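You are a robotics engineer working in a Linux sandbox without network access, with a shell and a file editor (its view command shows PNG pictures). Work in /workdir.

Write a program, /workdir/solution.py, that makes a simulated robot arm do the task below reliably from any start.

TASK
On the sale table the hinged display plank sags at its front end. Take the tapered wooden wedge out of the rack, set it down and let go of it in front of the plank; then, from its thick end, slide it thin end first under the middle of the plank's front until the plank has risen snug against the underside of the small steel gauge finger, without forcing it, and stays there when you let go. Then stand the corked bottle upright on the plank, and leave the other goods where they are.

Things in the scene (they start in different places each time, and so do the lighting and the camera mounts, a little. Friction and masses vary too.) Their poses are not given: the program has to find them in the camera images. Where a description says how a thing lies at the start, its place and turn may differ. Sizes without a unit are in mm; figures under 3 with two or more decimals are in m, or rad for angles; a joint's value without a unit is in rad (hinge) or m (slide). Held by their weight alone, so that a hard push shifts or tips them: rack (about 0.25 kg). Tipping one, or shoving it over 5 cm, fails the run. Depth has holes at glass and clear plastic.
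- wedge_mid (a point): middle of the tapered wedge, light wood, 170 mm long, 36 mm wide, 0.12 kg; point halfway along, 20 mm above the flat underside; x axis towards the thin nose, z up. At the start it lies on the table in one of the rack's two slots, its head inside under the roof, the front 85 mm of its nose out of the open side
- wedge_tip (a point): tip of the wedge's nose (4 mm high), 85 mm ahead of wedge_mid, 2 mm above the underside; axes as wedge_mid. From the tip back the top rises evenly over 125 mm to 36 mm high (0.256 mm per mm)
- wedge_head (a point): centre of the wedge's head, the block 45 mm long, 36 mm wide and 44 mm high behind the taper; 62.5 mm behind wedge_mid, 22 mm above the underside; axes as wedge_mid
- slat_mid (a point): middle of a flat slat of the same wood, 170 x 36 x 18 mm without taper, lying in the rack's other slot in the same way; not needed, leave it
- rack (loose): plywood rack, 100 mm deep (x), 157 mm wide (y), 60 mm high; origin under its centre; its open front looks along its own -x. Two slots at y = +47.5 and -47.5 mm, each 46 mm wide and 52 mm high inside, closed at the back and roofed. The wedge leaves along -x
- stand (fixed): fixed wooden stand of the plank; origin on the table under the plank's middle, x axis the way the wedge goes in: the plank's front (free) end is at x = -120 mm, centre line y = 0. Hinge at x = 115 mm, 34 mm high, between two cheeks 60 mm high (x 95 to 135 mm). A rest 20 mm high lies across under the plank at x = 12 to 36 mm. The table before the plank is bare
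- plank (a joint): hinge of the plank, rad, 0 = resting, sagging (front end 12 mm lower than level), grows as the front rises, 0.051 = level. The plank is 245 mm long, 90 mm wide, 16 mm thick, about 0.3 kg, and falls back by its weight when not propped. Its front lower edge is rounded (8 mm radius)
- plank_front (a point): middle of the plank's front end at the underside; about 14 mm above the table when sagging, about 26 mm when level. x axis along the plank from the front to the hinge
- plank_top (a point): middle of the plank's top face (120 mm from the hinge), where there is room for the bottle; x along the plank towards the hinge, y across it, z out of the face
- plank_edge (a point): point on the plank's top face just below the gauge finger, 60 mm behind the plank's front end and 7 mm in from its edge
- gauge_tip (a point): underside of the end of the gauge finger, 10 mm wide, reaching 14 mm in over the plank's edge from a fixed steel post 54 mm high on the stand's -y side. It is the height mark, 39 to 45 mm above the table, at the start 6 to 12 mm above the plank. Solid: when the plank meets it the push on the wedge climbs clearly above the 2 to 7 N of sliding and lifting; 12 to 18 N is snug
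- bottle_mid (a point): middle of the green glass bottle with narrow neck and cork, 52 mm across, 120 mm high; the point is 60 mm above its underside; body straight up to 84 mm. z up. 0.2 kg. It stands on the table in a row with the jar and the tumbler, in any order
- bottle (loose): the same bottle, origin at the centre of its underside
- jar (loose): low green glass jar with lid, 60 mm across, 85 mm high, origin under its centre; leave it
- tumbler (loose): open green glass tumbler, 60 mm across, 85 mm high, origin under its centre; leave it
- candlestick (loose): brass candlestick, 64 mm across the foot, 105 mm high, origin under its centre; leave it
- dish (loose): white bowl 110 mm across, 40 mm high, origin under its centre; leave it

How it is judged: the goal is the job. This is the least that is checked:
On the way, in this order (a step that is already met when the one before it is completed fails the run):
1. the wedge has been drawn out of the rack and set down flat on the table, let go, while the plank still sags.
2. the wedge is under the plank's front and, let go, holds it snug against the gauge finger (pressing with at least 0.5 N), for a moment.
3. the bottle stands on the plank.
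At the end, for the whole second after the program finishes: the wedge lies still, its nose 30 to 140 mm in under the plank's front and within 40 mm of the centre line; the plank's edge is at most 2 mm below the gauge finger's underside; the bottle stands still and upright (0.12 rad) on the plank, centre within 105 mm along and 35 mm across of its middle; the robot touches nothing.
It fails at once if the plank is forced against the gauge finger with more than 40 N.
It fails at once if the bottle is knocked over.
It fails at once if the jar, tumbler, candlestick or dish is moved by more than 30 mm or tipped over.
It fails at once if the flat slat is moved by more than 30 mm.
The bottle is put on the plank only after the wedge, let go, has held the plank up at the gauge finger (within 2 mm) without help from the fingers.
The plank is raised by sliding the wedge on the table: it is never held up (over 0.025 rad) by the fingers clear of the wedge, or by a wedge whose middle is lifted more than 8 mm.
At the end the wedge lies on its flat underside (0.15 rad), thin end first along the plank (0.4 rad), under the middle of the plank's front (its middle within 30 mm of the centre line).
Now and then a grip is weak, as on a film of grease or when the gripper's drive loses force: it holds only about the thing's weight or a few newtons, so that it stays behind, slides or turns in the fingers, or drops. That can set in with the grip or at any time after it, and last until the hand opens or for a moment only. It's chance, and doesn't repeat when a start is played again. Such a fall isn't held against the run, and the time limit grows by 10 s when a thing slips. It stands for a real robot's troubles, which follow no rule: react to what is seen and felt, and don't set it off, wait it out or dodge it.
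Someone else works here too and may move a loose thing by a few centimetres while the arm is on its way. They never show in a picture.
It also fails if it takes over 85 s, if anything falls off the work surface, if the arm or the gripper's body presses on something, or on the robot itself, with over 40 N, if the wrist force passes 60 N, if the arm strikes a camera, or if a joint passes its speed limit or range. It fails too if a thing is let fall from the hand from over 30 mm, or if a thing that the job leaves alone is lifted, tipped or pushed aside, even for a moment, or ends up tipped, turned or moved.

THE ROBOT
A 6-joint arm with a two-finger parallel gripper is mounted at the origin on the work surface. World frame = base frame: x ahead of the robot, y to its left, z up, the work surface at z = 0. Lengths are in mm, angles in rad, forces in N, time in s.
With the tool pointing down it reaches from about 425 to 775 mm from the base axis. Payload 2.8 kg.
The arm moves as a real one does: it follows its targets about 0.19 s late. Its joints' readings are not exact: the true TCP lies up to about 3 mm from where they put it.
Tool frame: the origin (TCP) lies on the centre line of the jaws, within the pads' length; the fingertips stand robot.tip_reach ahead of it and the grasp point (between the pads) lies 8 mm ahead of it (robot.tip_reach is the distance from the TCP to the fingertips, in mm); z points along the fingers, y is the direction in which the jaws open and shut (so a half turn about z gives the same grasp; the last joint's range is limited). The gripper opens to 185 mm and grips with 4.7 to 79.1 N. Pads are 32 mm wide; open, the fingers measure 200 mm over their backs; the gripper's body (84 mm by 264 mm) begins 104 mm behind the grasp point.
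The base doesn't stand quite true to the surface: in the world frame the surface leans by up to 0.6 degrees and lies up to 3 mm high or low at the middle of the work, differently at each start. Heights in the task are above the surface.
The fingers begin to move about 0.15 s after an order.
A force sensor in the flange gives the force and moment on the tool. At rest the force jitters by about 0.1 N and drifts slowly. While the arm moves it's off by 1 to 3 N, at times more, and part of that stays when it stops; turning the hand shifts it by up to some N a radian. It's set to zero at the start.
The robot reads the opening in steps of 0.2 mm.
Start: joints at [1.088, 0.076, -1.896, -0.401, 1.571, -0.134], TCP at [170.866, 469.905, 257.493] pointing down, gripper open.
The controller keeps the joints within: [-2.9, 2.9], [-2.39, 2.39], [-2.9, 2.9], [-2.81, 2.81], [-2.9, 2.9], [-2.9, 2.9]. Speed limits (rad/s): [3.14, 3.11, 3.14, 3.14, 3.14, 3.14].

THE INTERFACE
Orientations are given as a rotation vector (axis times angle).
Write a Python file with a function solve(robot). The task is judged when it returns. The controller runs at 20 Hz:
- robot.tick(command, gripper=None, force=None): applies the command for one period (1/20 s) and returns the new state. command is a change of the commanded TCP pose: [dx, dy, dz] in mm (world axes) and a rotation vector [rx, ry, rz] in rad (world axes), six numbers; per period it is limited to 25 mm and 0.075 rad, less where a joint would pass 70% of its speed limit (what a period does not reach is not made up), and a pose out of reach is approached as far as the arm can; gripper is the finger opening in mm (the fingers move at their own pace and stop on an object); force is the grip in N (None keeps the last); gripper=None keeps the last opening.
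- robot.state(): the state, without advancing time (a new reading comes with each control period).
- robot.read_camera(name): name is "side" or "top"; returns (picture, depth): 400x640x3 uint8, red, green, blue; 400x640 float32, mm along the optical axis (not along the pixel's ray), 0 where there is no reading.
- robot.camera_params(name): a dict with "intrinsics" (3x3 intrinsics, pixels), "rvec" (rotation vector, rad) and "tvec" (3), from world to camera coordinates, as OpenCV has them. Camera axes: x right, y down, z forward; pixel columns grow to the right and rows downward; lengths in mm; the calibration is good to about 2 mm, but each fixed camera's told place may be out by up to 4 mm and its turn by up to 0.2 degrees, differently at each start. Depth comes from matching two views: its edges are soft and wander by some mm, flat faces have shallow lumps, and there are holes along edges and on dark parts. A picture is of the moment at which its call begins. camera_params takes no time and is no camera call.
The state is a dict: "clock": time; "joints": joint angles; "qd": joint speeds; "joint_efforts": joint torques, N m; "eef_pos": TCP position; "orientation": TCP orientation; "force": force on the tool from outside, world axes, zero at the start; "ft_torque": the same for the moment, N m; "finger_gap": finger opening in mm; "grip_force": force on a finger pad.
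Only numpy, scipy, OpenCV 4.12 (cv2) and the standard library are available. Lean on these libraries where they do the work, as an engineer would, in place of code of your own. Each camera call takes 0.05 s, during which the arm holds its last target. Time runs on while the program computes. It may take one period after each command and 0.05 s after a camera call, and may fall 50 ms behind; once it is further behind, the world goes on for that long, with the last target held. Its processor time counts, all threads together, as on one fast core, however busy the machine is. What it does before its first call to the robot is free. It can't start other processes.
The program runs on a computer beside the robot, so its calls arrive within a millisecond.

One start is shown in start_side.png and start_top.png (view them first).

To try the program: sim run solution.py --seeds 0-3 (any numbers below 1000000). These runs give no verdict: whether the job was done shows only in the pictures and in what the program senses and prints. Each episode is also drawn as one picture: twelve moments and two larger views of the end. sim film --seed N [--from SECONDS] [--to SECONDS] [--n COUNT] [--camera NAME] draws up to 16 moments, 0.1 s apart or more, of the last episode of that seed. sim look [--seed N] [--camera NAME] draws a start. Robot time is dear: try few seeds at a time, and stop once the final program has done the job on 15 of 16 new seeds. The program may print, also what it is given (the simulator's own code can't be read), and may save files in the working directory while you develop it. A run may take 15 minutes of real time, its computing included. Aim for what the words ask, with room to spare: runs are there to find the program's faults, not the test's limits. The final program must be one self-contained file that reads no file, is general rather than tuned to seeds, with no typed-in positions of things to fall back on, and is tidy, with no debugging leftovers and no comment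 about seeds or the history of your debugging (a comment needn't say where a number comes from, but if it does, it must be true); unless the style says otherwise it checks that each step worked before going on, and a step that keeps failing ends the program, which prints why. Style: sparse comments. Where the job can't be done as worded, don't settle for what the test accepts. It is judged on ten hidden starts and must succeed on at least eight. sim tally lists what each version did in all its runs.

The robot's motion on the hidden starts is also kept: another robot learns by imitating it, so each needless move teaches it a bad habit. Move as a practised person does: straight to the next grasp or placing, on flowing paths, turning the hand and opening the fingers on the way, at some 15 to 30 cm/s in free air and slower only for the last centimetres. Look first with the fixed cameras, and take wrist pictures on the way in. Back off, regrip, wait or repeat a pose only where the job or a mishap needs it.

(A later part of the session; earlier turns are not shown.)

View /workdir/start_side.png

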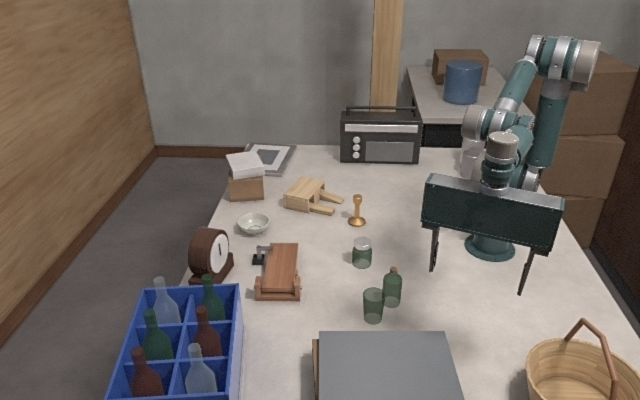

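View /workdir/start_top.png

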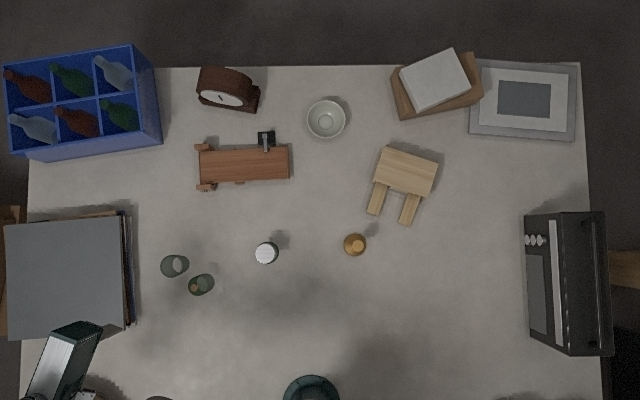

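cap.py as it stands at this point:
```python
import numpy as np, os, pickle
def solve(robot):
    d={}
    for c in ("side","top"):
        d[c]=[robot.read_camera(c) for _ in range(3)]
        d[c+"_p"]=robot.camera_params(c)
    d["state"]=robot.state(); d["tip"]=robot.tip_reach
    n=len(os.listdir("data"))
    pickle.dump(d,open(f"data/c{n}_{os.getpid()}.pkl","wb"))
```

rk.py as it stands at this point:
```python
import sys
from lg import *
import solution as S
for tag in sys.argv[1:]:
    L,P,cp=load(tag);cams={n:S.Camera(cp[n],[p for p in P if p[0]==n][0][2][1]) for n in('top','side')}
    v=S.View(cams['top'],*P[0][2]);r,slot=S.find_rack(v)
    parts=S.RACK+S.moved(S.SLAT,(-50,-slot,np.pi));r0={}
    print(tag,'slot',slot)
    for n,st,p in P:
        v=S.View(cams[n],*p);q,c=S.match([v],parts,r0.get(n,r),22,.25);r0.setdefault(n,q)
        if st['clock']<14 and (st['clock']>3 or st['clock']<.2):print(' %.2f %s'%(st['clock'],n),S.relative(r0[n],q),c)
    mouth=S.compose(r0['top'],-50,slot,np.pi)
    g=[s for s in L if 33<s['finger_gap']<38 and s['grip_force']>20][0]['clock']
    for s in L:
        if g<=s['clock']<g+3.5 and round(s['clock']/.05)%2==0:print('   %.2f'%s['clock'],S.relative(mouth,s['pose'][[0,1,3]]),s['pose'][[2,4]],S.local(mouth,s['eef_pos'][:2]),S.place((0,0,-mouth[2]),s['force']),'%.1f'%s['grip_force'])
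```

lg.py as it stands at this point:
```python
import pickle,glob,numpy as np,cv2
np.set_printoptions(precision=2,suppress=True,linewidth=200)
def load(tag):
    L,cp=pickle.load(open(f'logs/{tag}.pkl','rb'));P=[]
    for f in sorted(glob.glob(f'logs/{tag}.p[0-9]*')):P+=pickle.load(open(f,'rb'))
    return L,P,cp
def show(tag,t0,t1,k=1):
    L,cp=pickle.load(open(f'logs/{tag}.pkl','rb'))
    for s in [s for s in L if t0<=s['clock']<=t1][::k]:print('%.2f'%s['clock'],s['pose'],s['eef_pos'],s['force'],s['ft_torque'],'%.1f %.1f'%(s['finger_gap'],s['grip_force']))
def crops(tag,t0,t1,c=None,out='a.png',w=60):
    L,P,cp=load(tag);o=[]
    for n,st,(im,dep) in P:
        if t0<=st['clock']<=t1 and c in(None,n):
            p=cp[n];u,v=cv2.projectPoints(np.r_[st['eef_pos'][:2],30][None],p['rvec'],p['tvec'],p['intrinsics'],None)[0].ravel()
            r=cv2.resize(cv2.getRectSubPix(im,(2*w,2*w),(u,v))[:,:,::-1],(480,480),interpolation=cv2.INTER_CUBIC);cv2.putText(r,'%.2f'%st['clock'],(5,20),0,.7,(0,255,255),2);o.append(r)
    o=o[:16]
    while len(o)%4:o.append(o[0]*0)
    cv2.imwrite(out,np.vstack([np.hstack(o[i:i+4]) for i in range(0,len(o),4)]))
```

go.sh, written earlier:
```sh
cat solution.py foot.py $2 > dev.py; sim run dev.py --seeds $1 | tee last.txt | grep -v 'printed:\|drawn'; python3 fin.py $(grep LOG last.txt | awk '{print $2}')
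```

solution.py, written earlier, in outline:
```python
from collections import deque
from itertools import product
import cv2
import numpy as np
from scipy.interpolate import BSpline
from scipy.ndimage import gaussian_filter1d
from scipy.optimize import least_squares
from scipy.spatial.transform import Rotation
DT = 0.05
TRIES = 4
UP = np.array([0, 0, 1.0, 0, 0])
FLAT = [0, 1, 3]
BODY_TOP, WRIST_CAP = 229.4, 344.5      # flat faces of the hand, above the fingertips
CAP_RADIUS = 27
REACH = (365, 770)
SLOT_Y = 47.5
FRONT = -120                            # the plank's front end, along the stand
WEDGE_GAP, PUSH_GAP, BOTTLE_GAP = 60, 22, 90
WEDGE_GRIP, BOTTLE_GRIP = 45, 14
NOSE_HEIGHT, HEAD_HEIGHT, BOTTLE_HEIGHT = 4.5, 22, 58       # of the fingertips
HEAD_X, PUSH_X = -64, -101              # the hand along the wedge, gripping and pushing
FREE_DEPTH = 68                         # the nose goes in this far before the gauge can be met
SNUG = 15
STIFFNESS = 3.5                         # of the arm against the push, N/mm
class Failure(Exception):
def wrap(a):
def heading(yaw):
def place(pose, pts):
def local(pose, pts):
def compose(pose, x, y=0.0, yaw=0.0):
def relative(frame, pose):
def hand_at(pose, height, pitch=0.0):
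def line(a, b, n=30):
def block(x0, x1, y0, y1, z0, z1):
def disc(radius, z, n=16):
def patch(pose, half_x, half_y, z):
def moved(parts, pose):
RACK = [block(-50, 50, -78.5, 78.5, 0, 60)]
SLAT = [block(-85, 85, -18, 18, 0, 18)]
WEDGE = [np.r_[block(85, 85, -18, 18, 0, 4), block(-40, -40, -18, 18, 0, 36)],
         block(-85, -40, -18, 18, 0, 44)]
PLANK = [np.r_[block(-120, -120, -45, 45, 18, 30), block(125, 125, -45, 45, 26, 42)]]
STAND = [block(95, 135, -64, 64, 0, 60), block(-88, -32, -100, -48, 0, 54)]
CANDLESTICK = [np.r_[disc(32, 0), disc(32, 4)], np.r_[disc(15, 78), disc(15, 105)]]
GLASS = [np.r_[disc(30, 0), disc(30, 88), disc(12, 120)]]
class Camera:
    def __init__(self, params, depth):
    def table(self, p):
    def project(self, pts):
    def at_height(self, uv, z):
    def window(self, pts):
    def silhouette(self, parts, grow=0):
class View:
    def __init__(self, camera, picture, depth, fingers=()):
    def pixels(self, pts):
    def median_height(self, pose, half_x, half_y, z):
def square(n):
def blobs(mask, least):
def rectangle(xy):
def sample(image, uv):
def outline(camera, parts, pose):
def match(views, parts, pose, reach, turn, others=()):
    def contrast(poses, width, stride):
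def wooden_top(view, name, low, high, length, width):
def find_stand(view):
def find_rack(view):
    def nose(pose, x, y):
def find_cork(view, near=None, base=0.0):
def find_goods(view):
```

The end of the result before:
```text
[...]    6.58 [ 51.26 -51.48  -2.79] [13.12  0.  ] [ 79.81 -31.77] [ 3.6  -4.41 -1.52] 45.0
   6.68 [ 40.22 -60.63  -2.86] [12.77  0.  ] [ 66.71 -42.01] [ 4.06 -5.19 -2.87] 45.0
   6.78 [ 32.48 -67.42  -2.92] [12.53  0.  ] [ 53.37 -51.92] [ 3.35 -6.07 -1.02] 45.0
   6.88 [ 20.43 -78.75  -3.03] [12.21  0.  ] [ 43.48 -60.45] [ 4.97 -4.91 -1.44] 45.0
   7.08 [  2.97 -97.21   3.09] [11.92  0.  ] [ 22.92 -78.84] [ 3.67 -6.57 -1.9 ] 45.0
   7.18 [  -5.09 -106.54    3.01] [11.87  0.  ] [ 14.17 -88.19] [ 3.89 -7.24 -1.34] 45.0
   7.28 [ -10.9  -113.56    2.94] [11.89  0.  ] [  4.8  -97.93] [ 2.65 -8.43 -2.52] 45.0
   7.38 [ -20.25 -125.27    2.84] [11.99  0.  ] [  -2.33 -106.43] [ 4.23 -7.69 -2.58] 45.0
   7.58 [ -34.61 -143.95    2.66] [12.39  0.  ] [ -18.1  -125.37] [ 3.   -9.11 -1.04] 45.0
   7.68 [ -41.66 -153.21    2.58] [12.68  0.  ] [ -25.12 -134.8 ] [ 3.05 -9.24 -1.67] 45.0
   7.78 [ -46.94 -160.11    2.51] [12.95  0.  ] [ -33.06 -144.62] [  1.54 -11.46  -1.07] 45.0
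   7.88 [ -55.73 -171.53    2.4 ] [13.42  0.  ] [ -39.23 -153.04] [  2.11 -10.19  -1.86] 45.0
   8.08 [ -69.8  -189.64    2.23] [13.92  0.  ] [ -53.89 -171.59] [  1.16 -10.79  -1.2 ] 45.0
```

```bash
cd /workdir && cat view.py; sim run cap.py --seeds 101 | head -1; sim run cap.py --seeds 103 | head -1; ls data; python3 off.py
```

```text
import pickle,glob,cv2,numpy as np,re
fs=sorted(glob.glob('data/c*.pkl'),key=lambda f:int(re.findall(r'\d+',f)[0]))
D=[pickle.load(open(f,'rb')) for f in fs]
if __name__=="__main__":
  for c in('top','side'):
    im=[d[c][0][0][:,:,::-1] for d in D[:12]]
    cv2.imwrite(f'm_{c}.png',np.vstack([np.hstack(im[i:i+3]) for i in range(0,12,3)]))
seed 101: ran (1.6 s)
seed 103: ran (1.6 s)
c0_880.pkl
c10_3349.pkl
c11_3350.pkl
c12_3358.pkl
c13_3355.pkl
c14_19873.pkl
c15_20080.pkl
c1_881.pkl
c2_1397.pkl
c3_1400.pkl
c4_1398.pkl
c5_1396.pkl
c6_2381.pkl
c7_2372.pkl
c8_2375.pkl
c9_2378.pkl
0 1.36 ['jar', 'candlestick', 'tumbler'] 8 [-4.14 -6.84] [5.47 3.41]
[[ 868.2  -388.05    0.16   65.92  139.02    0.    -50.    134.88]
 [ 863.3   215.11    1.36   77.17   37.93    0.    -50.    171.51]
 [ 784.17  579.32    0.16   80.79  157.54    0.    -50.    151.22]
 [ 813.36  -50.79    0.      0.      0.     57.37  -50.     36.85]
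 [ 792.05 -582.49    0.68   31.67   19.54    0.    -50.     22.83]
 [ 785.5  -526.68    1.15   19.06   19.5     0.    -50.     21.77]
 [ 374.55  638.4     0.1   149.2   150.43    0.    -50.     90.82]
 [ 344.66 -655.49    0.05  164.53   64.27    0.    -50.    241.89]]
     direct=True behind=True tight=False room=16.5 dyaw=0.0 pitch=0.0 z=37 croom=8.0 rmin=455 tg=[-130.    0.    0.] T=[0.08 0.   0.01 1.41]
1 0.67 ['jar', 'candlestick', 'tumbler'] 6 [  2.27 -12.22] [-0.98 12.27]
     direct=True behind=True tight=False room=16.5 dyaw=0.0 pitch=0.0 z=28 croom=8.0 rmin=429 tg=[-130.    0.    0.] T=[0.17 0.01 0.   1.13]
2 0.43 ['jar', 'candlestick', 'tumbler'] 8 [ 0.99 -5.7 ] [ 2.06 -3.09]
     direct=True behind=True tight=False room=27.9 dyaw=0.0 pitch=0.0 z=29 croom=8.0 rmin=535 tg=[-129.98   -0.6     0.06] T=[0.03 0.01 0.   0.84]
3 0.43 ['jar', 'candlestick', 'tumbler'] 9 [-3.27 -8.69] [-1.8  -0.82]
     direct=True behind=True tight=False room=16.5 dyaw=0.0 pitch=0.0 z=38 croom=8.0 rmin=453 tg=[-130.    0.    0.] T=[0.03 0.01 0.   0.92]
4 0.44 ['jar', 'candlestick', 'tumbler'] 8 [  2.36 -13.87] [-6.71  1.85]
     direct=False behind=True tight=True room=16.5 dyaw=0.25 pitch=0.0 z=29 croom=8.7 rmin=423 tg=[-145.52    0.      1.04] T=[0.04 0.43 0.05 0.87]
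5 0.41 ['jar', 'candlestick', 'tumbler'] 8 [ 1.88 -3.17] [-5.47 -1.76]
     direct=True behind=True tight=False room=30.8 dyaw=0.0 pitch=0.0 z=37 croom=8.0 rmin=428 tg=[-130.    0.    0.] T=[0.08 0.02 0.   0.94]
6 0.42 ['jar', 'candlestick', 'tumbler'] 7 [ 2.35 -0.82] [-0.26 -8.17]
     direct=True behind=True tight=True room=8.9 dyaw=0.45 pitch=0.18 z=95 croom=9.2 rmin=452 tg=[-130.   -0.    0.] T=[0.03 0.   0.19 0.8 ]
7 0.44 ['jar', 'candlestick', 'tumbler'] 7 [-1.32 -8.57] [ 0.56 -3.76]
   FAIL the wedge's way out of the rack is blocked
8 0.31 ['candlestick', 'jar', 'tumbler'] 8 [ 0.7  -8.55] [-3.75 -1.85]
     direct=True behind=True tight=True room=13.6 dyaw=0.45 pitch=0.0 z=38 croom=6.4 rmin=526 tg=[-130.    0.    0.] T=[0.08 0.   0.19 0.83]
9 0.45 ['jar', 'candlestick', 'tumbler'] 8 [  0.21 -11.1 ] [2.26 4.22]
     direct=True behind=True tight=False room=16.3 dyaw=0.0 pitch=0.0 z=18 croom=8.0 rmin=475 tg=[-130.    0.    0.] T=[0.05 0.02 0.01 0.77]
10 0.45 ['jar', 'candlestick', 'tumbler'] 11 [ 0.17 -7.11] [ 0.   -2.27]
     direct=False behind=True tight=False room=63.2 dyaw=0.0 pitch=0.0 z=13 croom=8.0 rmin=509 tg=[-140.89    0.     -0.65] T=[0.04 0.21 0.01 0.45]
11 0.41 ['jar', 'candlestick', 'tumbler'] 9 [  2.19 -13.43] [-8.97  0.21]
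     direct=False behind=True tight=True room=12.6 dyaw=0.16 pitch=0.18 z=53 croom=8.4 rmin=443 tg=[-132.33   15.     -0.13] T=[0.05 0.46 0.05 0.66]
12 0.45 ['jar', 'candlestick', 'tumbler'] 9 [-0.39 -9.67] [ 5.  -1.8]
     direct=True behind=True tight=False room=22.3 dyaw=0.0 pitch=0.0 z=38 croom=8.0 rmin=501 tg=[-130.    0.    0.] T=[0.04 0.02 0.   1.12]
13 0.43 ['jar', 'candlestick', 'tumbler'] 9 [  1.62 -15.59] [-7.06  7.02]
     direct=True behind=True tight=True room=16.8 dyaw=-0.08 pitch=0.0 z=37 croom=8.2 rmin=528 tg=[-130.   -0.    0.] T=[0.64 0.   0.19 0.99]
14 0.7 ['jar', 'candlestick', 'tumbler'] 8 [-0.58 -9.94] [-1.55 10.  ]
     direct=True behind=True tight=False room=93.0 dyaw=0.0 pitch=0.0 z=14 croom=8.0 rmin=548 tg=[-129.98   -7.4    -0.06] T=[0.03 0.01 0.   0.49]
15 0.53 ['candlestick', 'jar', 'tumbler'] 9 [-1.23 -8.65] [1.24 1.03]
   FAIL there is no room for the wedge before the plank
```

```bash
cd /workdir && sh go.sh 101; sim tally | tail -2; python3 rk.py $(grep LOG last.txt | awk '{print $2}')
```

```text
seed 101: ran (27.01 s, 0.26 s of it while the program computed)
  peaks (forces smoothed over 0.04 s; joint_speed as a share of its limit): {'wrist_N': 13.09, 'joint_speed': 0.38}
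    LOG 658_112
    0.10 stand [658.6  112.67   1.6 ] rack [ 672.3  -304.23    0.5 ] 47.5 bottle [401.4  378.82]
    0.10-4.25 reach -> None off [-1.   1.   1.8]
    4.50-4.65 gripped -> True 35.776
    9.30-9.30 wedge_as_left -> True 
    0.10-9.30 fetch_wedge -> True wedge@stand [-216.7    0.     0. ] depth -11.7
    10.75-16.25 push -> True wedge@stand [-101.2    0.     0. ] depth 103.8
    16.25-19.70 reach -> None off [-1.    2.    2.29]
    19.75-19.75 plank_propped -> True 
    9.30-19.75 drive_wedge -> True wedge@stand [-101.2    0.     0. ] depth 103.8
    19.80-20.20 gripped -> True 51.772
    23.45-24.30 lower -> True [659.36 113.09 101.73  -1.54  -0.  ]
    19.75-25.65 stand_bottle -> True [658.59 113.01 177.31  -1.54  -0.  ]
    DONE
1 run
658_112 t=19.7 wedge [-104.8    -1.93   -0.04] 24 plank front height [31.6 43.9]
version 13, dev.py: 2 runs, on seeds 7,101; peak wrist force 14 N, highest fall 0 mm, largest shift of a thing to be left alone 2 mm
version 14, solution.py as it stands: 4 runs, on seeds 100-103; peak wrist force 15 N, highest fall 0 mm, largest shift of a thing to be left alone 9 mm
658_112 slot 47.5
 0.00 top [0. 0. 0.] 94
 0.05 side [0. 0. 0.] 46
 3.10 side [-0.11 -0.18 -0.  ] 46
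 3.40 top [ 0.25 -0.08 -0.03] 57
 3.70 side [-0.11 -1.13 -0.01] 34
 4.00 top [-1.27 -0.19 -0.  ] 45
 4.20 side [-2.65  2.07  0.06] -1
 4.30 top [-1.28  0.69 -0.02] 44
 4.70 side [0.21 2.75 0.02] -1
 4.95 side [-2.56  2.08  0.05] -1
 5.20 side [0.67 0.31 0.  ] -1
 5.45 side [-0.21 -0.37  0.  ] -1
 5.70 side [ 1.01 -0.04 -0.02] -1
 5.95 top [ 0.21 -0.6  -0.01] 86
 6.20 top [-0.12 -0.22  0.  ] 99
 6.45 top [-0.12 -0.22  0.  ] 102
 6.70 top [ 0.29 -0.45 -0.01] 103
 6.95 top [ 0.09 -0.82 -0.01] 101
 7.20 top [ 0.09 -0.82 -0.01] 99
 7.45 top [ 0.21 -0.8  -0.  ] 95
 7.70 top [ 0.29 -1.34 -0.01] 96
 7.95 top [-0.08 -1.13 -0.01] 91
 8.20 top [-0.08 -1.13 -0.01] 93
 8.45 top [-0.04 -0.51 -0.  ] 94
 8.70 top [-0.12 -0.22  0.  ] 95
 9.25 top [-0.2  -0.37  0.  ] 95
 10.70 top [ 0.13 -1.48  0.  ] 61
   4.60 [24.21  0.22  3.14] [4.5 0. ] [24.32 -1.51] [-2.68  0.84  1.19] 45.0
   4.70 [25.08  0.22  3.14] [4.79 0.  ] [24.27 -1.39] [-2.61  0.53  2.12] 45.0
   4.80 [29.16  0.21  3.14] [6.11 0.  ] [24.35 -1.28] [-3.37  0.55  0.78] 45.0
   4.90 [42.09  0.18  3.14] [7.5 0. ] [25.95 -0.22] [-5.16  1.57 -0.73] 45.0
   5.10 [64.09  0.14  3.14] [7.5 0. ] [43.61 -1.2 ] [-3.39  1.5  -1.21] 45.0
   5.20 [75.09  0.11  3.14] [7.5 0. ] [54.21 -0.99] [-3.26  1.51 -1.15] 45.0
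   5.30 [83.34  0.1   3.14] [7.5 0. ] [66.08 -1.33] [-2.74  1.17 -1.15] 45.0
   5.40 [97.09  0.07  3.14] [7.5 0. ] [75.73 -1.27] [-4.37  1.58 -1.11] 45.0
   5.60 [116.8   -0.93   3.13] [7.66 0.  ] [98.16 -1.64] [-3.54  1.56 -1.76] 45.0
   5.70 [120.36  -7.23   3.1 ] [8.62 0.  ] [107.99  -1.9 ] [-2.99  1.27 -1.17] 45.0
   5.80 [122.67 -14.99   3.06] [9.55 0.  ] [115.86  -5.  ] [-2.79  1.39 -1.17] 45.0
   5.90 [124.56 -31.74   2.96] [10.84  0.  ] [119.94 -10.49] [-3.14  3.45 -0.93] 45.0
   6.10 [120.97 -57.88   2.8 ] [11.63  0.  ] [126.39 -33.14] [-2.27  2.   -1.33] 45.0
   6.20 [117.1  -69.97   2.72] [11.72  0.  ] [125.31 -45.38] [-3.06  2.52 -1.09] 45.0
   6.30 [113.55 -78.58   2.65] [11.75  0.  ] [122.66 -59.25] [-4.88  1.31 -0.97] 45.0
   6.40 [106.58 -92.05   2.55] [11.78  0.  ] [119.12 -69.9 ] [-3.36  4.22 -1.27] 45.0
   6.60 [  92.71 -111.35    2.38] [11.8  0. ] [108.4  -92.65] [-2.9   4.28 -1.39] 45.0
   6.70 [  84.46 -119.93    2.29] [11.8  0. ] [ 101.5  -102.39] [-4.07  4.06 -0.59] 45.0
   6.80 [  77.66 -125.87    2.23] [11.8  0. ] [  93.6  -112.43] [-4.46  3.87 -0.92] 45.0
   6.90 [  65.1  -134.73    2.12] [11.8  0. ] [  86.06 -120.19] [-3.02  5.58 -1.01] 45.0
   7.10 [  41.59 -145.94    1.96] [11.81  0.  ] [  66.58 -135.89] [-3.26  6.48 -1.19] 45.0
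   7.20 [  28.38 -150.17    1.88] [11.85  0.  ] [  55.68 -142.47] [-2.73  5.65 -1.32] 45.0
   7.30 [  17.94 -152.78    1.82] [11.9  0. ] [  42.15 -147.15] [-3.83  5.52 -0.71] 45.0
   7.40 [  -0.35 -156.11    1.72] [12.04  0.  ] [  30.51 -151.  ] [-1.32  6.38 -1.  ] 45.0
   7.60 [ -31.52 -159.06    1.58] [12.51  0.  ] [   1.27 -156.75] [-2.27  6.83 -0.43] 45.0
   7.70 [ -47.8  -159.55    1.51] [12.88  0.  ] [ -13.66 -158.79] [-2.09  6.51 -0.87] 45.0
   7.80 [ -60.25 -159.53    1.45] [13.21  0.  ] [ -30.88 -159.47] [-3.36  7.77 -0.61] 45.0
   7.90 [ -81.38 -158.91    1.37] [13.72  0.  ] [ -45.12 -160.2 ] [-0.77  8.07 -1.17] 45.0
```

```bash
cd /workdir && python3 - <<'E'
import cv2,numpy as np
im=cv2.imread('pics/part_3_101.png');a,b=im[:,:600],im[:,600:]
t=np.hstack([cv2.resize(x[120:240,370:490],(600,600),interpolation=cv2.INTER_CUBIC) for x in(a,b)])
im=cv2.imread('pics/part_6_101.png');o=[]
for k in range(12):
    r,c=divmod(k,4);o.append(cv2.resize(im[r*225+70:r*225+130,c*300+120:c*300+195],(300,240),interpolation=cv2.INTER_CUBIC))
cv2.imwrite('a.png',np.vstack([t]+[np.hstack(o[i:i+4]) for i in(0,4,8)]))
E
```

View /workdir/a.png

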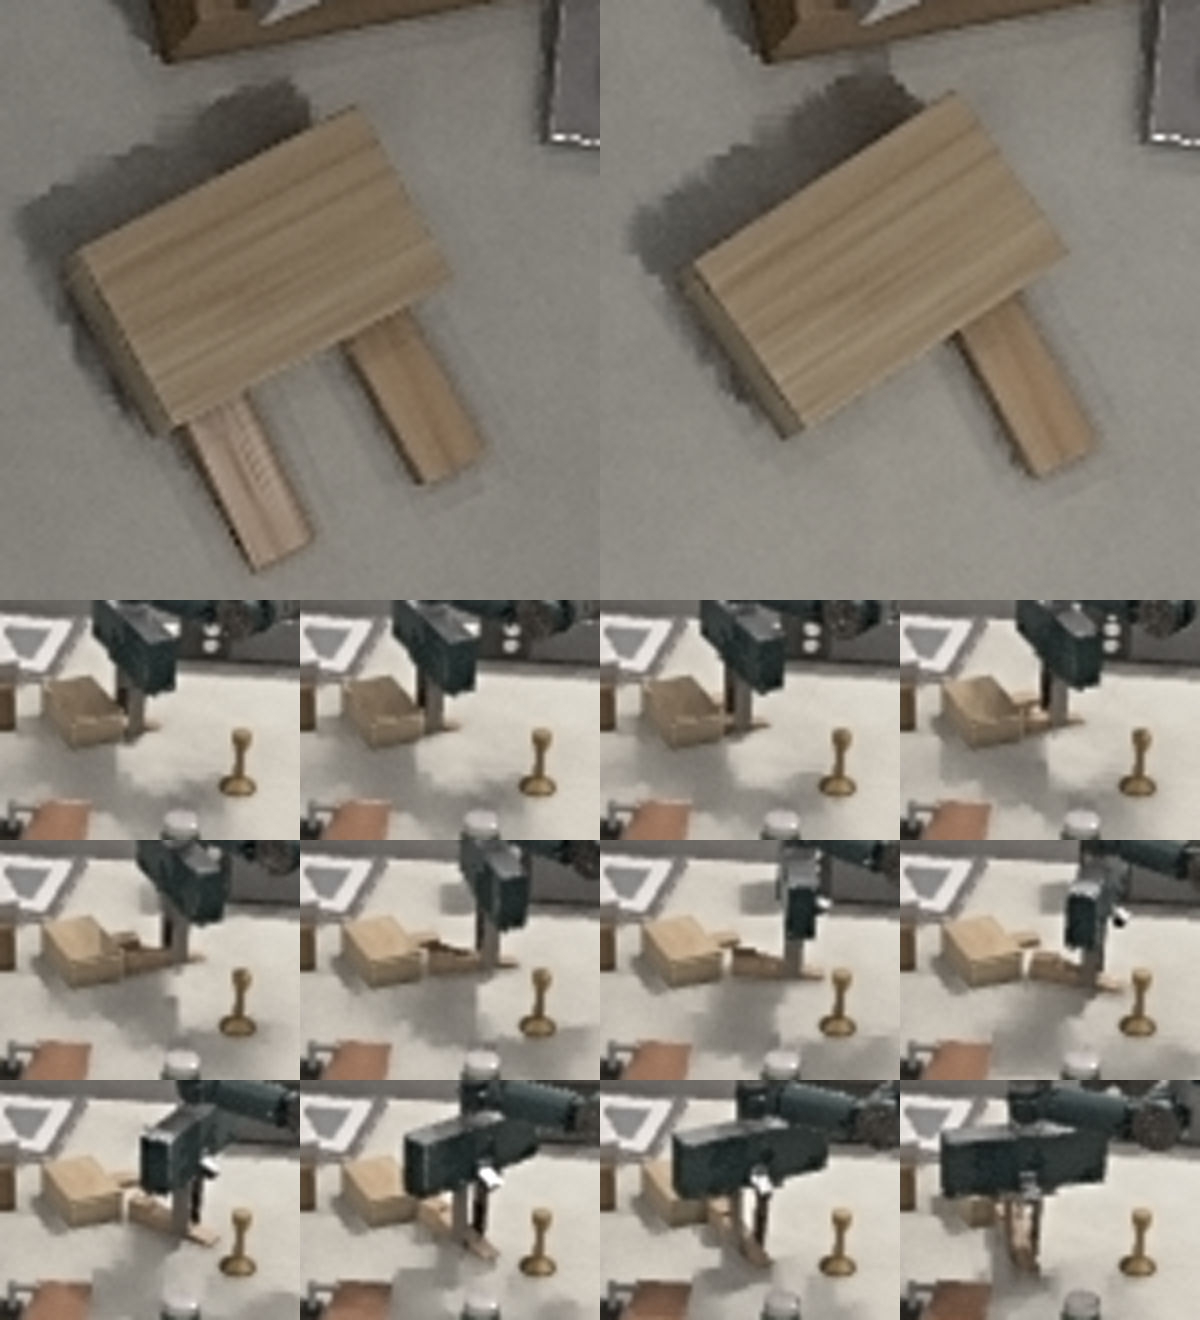

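```bash
cd /workdir && cat > rp.py <<'E'
import sys,glob
from lg import *
import solution as S
class Fake:
    tip_reach=19.
    def __init__(s,P,cp):s.P=P;s.cp=cp;s.i=0;s.st=P[0][1]
    def state(s):return s.st
    def read_camera(s,n):p=s.P[s.i];s.i+=1;assert p[0]==n;return p[2]
    def camera_params(s,n):return s.cp[n]
def tags():return sys.argv[1:] or [f[5:-4] for f in sorted(glob.glob('logs/*_*.pkl')) if '627_196' not in f]
if __name__=="__main__":
  for tag in tags():
    L,P,cp=load(tag);f=Fake(P,cp);sc=S.Scene(f);arm=sc.arm;r0=sc.rack.copy()
    g=[s for s in L if s['g']==0][0]['clock'];print(tag,r0)
    while P[f.i][1]['clock']<g+.15:
        n,f.st,_=P[f.i];v=sc.survey(n);k=len(arm.sightings);arm.sightings.clear();s=''
        if n=='top':
            arm.sight(v)
            if arm.sightings:s='sight %s'%np.array(arm.sightings[-1])
        p,c=S.match([v],sc.loaded_rack,r0,5,.02);w=''
        if c<0 or np.hypot(*(p-r0)[:2])>4:
            q,d=S.match([v],sc.loaded_rack,r0,55,.25);w='WIDE %s %d'%(q-r0,d)
        if s or w:print('  %.2f'%f.st['clock'],n,f.st['eef_pos'].round(),s,w)
E
python3 rp.py
```

```text
509_184 [ 510.93 -274.78   -0.21]
  1.62 top [279. 257. 212.] sight [-4.    0.   -0.21] 
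  2.23 top [346. 116. 184.] sight [-10.     6.    -0.02] 
  2.83 top [398. -23. 149.] sight [-5.   -1.   -0.51] 
  3.12 side [417. -95. 131.]  WIDE [2.73 2.59 0.07] 53
  3.42 top [ 426. -170.  110.] sight [-5.   -6.   -0.47] 
  4.03 top [ 423. -296.   52.] sight [-5.   -1.   -0.28] 
  4.33 side [ 423. -305.   28.]  WIDE [3.55 3.   0.04] 56
  4.47 top [ 423. -306.   22.] sight [-6.  -1.  -0.4] 
509_185 [ 510.93 -274.78   -0.21]
  1.61 top [291. 240. 210.] sight [-4.    0.   -0.13] 
  2.21 top [355. 101. 182.] sight [-10.     6.     0.16] 
  2.81 top [403. -36. 147.] sight [-6.   -2.   -0.12] 
  3.41 top [ 427. -183.  106.] sight [-3.   -4.   -0.65] 
  4.01 top [ 423. -300.   48.] sight [-5.   -1.   -0.47] 
  4.36 top [ 423. -305.   24.] sight [-6.   -1.   -0.58] 
524_71 [ 570.82 -199.45    0.09]
  1.60 top [290. 244. 202.] sight [ 3.    0.   -4.64] 
  2.20 top [363. 107. 166.] sight [ 4.  -1.  -5.1] 
  2.80 top [431. -28. 120.] sight [ 7.   -1.   -4.33] 
  3.40 top [ 491. -146.   60.] sight [ 4.    2.   -4.41] 
  3.70 side [ 497. -158.   34.]  WIDE [-0.98  1.25  0.01] -1
  3.80 side [ 497. -158.   28.]  WIDE [-1.69  0.42 -0.01] -1
  3.90 top [ 498. -158.   25.] sight [ 5.    2.   -4.48] 
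544_247 [ 535.52 -212.13    0.05]
  1.59 top [294. 242. 206.] sight [-6.    0.   -0.92] 
  2.19 top [352.  98. 173.] sight [-5.   -2.   -0.74] 
  2.79 top [394. -49. 134.] sight [-5.   -3.   -0.56] 
  3.39 top [ 439. -196.   89.] sight [-3.    1.   -0.41] 
  3.99 top [ 459. -262.   35.] sight [-3.    0.   -0.32] 
  4.19 top [ 459. -262.   27.] sight [-1.    0.   -0.77] 
545_249 [ 535.52 -212.13    0.05]
  1.60 top [294. 236. 203.] sight [-5.    0.   -1.09] 
  2.20 top [353.  87. 170.] sight [-4.   -1.   -0.89] 
  2.80 top [398. -66. 130.] sight [-5.   -2.   -0.59] 
  3.40 top [ 445. -215.   80.] sight [-2.    0.   -0.56] 
558_80 [ 600.74 -363.36    0.25]
  1.61 top [284. 258. 219.] sight [-3.    0.    0.97] 
  2.21 top [348. 111. 195.] sight [-1.  3.  1.] 
  2.81 top [401. -37. 165.] sight [-1.    0.    1.45] 
  3.41 top [ 453. -190.  135.] sight [1.   0.   2.33] 
  4.01 top [ 506. -341.   96.] sight [-1.   -1.    1.78] 
  4.61 top [ 538. -425.   41.] sight [1.   0.   1.51] 
  4.86 top [ 539. -426.   29.] sight [ 3.  -1.   1.7] 
569_237 [ 617.55 -375.04   -0.3 ]
  1.61 top [280. 256. 215.] sight [-1.    1.    1.28] 
  2.21 top [351. 120. 187.] sight [0.   2.   1.24] 
  2.81 top [416. -16. 154.] sight [-2.    2.    1.14] 
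  3.41 top [ 483. -152.  118.] sight [-1.    4.   -0.05] 
  4.01 top [ 547. -280.   66.] sight [-1.    3.    0.66] 
  4.56 top [ 559. -304.   24.] sight [-1.    4.    0.57] 
576_234 [ 632.36 -197.5    -0.08]
  1.63 top [301. 233. 206.] sight [-2.    0.   -3.18] 
  2.23 top [373.  97. 175.] sight [-2.    0.   -3.16] 
  2.83 top [443. -38. 138.] sight [-2.    0.   -3.19] 
  3.43 top [ 516. -171.   93.] sight [-2.   -7.   -3.64] 
  3.73 side [ 544. -223.   62.]  WIDE [1.8  4.27 0.05] 79
  4.03 top [ 552. -237.   36.] sight [-2.   -2.   -3.76] 
  4.23 top [ 553. -238.   27.] sight [-2.   -1.   -4.21] 
577_95 [ 649.74 -245.24   -0.09]
  1.65 top [302. 261. 229.] sight [1.   1.   3.98] 
  2.25 top [383. 130. 211.] sight [1.   1.   3.99] 
  2.85 top [461.   0. 177.] sight [2.   2.   4.23] 
  3.45 top [ 537. -122.  111.] sight [1.   4.   4.19] 
  3.75 side [ 568. -172.   69.]  WIDE [-1.03  0.77 -0.01] 65
  4.05 top [ 579. -189.   39.] sight [1.   4.   4.06] 
  4.30 top [ 580. -190.   26.] sight [3.  5.  3.9] 
578_96 [ 649.74 -245.24   -0.09]
  1.03 top [233. 372. 245.] sight [2.   3.   4.36] 
  1.63 top [317. 242. 228.] sight [2.   2.   3.85] 
  2.23 top [397. 110. 207.] sight [3.   2.   3.96] 
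  2.83 top [476. -20. 168.] sight [0.   2.   3.97] 
  3.43 top [ 550. -139.   97.] sight [2.   4.   3.78] 
  4.03 top [ 581. -188.   31.] sight [3.  4.  3.9] 
  4.18 top [ 582. -189.   25.] sight [2.   4.   4.17] 
584_262 [ 570.96 -189.79   -0.06]
  1.60 top [291. 245. 202.] sight [-2.   -1.    3.37] 
  2.20 top [353. 104. 171.] sight [ 0.   -1.    3.77] 
  2.80 top [408. -37. 131.] sight [0.   0.   3.23] 
  3.40 top [ 469. -175.   82.] sight [ 3.   -2.    4.07] 
  4.00 top [ 494. -233.   28.] sight [1.   0.   4.57] 
  4.15 top [ 494. -233.   22.] sight [1.   0.   3.73] 
594_124 [ 539.29 -223.65    0.08]
  1.62 top [296. 233. 215.] sight [ 0.    1.   -0.99] 
  2.23 top [360.  88. 184.] sight [ 0.    1.   -1.05] 
  2.52 side [386.  16. 162.]  WIDE [3.73 3.97 0.05] 75
  2.83 top [409. -52. 132.] sight [ 2.    2.   -1.19] 
  3.12 side [ 437. -117.   98.]  WIDE [0.47 5.68 0.04] -1
  3.42 top [ 457. -167.   64.] sight [ 2.    1.   -1.69] 
  3.73 side [ 463. -179.   40.]  WIDE [-2.02  5.26  0.02] -1
  3.83 side [ 463. -179.   34.]  WIDE [-0.21  5.9   0.01] -1
  3.92 top [ 463. -179.   31.] sight [ 3.    1.   -1.91] 
613_285 [ 545.6  -266.45    0.2 ]
  1.60 top [292. 250. 205.] sight [ 2.   -3.   -1.07] 
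  2.20 top [364. 104. 172.] sight [ 1.   -5.   -0.12] 
  2.80 top [420. -49. 128.] sight [ 2.   -5.    0.37] 
  3.40 top [ 456. -201.   70.] sight [ 4.   -7.    0.77] 
613_287 [ 545.6  -266.45    0.2 ]
  1.63 top [297. 228. 191.] sight [ 1.   -4.   -0.88] 
  2.23 top [365.  87. 156.] sight [ 2.   -5.    0.02] 
  2.83 top [417. -55. 120.] sight [ 4.   -5.    0.31] 
  3.43 top [ 454. -202.   75.] sight [ 4.   -4.    0.51] 
  4.03 top [ 466. -238.   28.] sight [ 1.   -5.    0.62] 
618_99 [ 552.6  -348.06   -0.17]
  1.62 top [295. 247. 206.] sight [-2.   -2.    1.72] 
  2.23 top [356. 106. 177.] sight [0.   2.   2.34] 
  2.83 top [406. -40. 140.] sight [-3.   -2.    2.34] 
  3.42 top [ 454. -187.   99.] sight [1.   3.   2.13] 
  3.73 side [ 475. -255.   69.]  WIDE [0.   2.48 0.02] -1
  4.03 top [ 485. -284.   43.] sight [1.   4.   2.35] 
  4.17 side [ 485. -286.   31.]  WIDE [-0.24  1.61  0.02] -1
  4.28 top [ 486. -287.   27.] sight [1.   4.   2.83] 
655_67 [ 619.04 -298.13   -0.35]
  1.00 top [221. 383. 238.] sight [-4.    2.   -0.37] 
  1.60 top [293. 254. 208.] sight [-3.    3.   -0.53] 
  2.20 top [366. 125. 180.] sight [-2.    2.   -0.42] 
  2.50 side [400.  59. 161.]  WIDE [-0.21  1.23  0.02] -1
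  2.80 top [438.  -5. 144.] sight [-1.    3.    0.62] 
  3.10 side [475. -70. 126.]  WIDE [ 1.5  -1.76 -0.02] -1
  3.40 top [ 512. -134.  103.] sight [ 0.   -1.    0.17] 
  3.70 side [ 546. -194.   73.]  WIDE [-0.26  1.65  0.01] -1
  4.00 top [ 562. -223.   45.] sight [4.   1.   0.52] 
  4.20 side [ 564. -225.   30.]  WIDE [0.   1.02 0.02] -1
  4.30 top [ 565. -226.   27.] sight [ 2.   -5.    0.29] 
657_116 [ 536.68 -292.74   -0.51]
  1.61 top [297. 253. 209.] sight [-4.  -1.   1.8] 
  2.21 top [353. 113. 182.] sight [-6.   -4.    1.77] 
  2.81 top [391. -26. 147.] sight [-6.   -2.    1.64] 
  3.44 top [ 417. -149.  115.] sight [-5.   -3.    1.69] 
  3.59 top [ 422. -180.  105.] sight [-4.   -4.    1.51] 
  4.19 top [ 420. -234.   94.] sight [-5.   -1.    1.47] 
  4.79 top [ 448. -297.   37.] sight [-6.   -1.    1.82] 
  4.99 top [ 448. -297.   27.] sight [-3.    0.    1.17] 
658_112 [ 672.3  -304.23    0.5 ]
  1.60 top [299. 220. 207.] sight [-1.    0.    2.55] 
  2.20 top [371.  76. 180.] sight [-1.   0.   1.8] 
  2.80 top [441. -66. 145.] sight [-1.   1.   1.8] 
  3.40 top [ 522. -205.  104.] sight [0.   2.   1.65] 
  4.00 top [ 581. -293.   45.] sight [-1.    1.    1.57] 
  4.20 side [ 582. -295.   30.]  WIDE [-2.7   2.96  0.02] -1
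  4.30 top [ 583. -296.   26.] sight [0.  1.  1.7]
```

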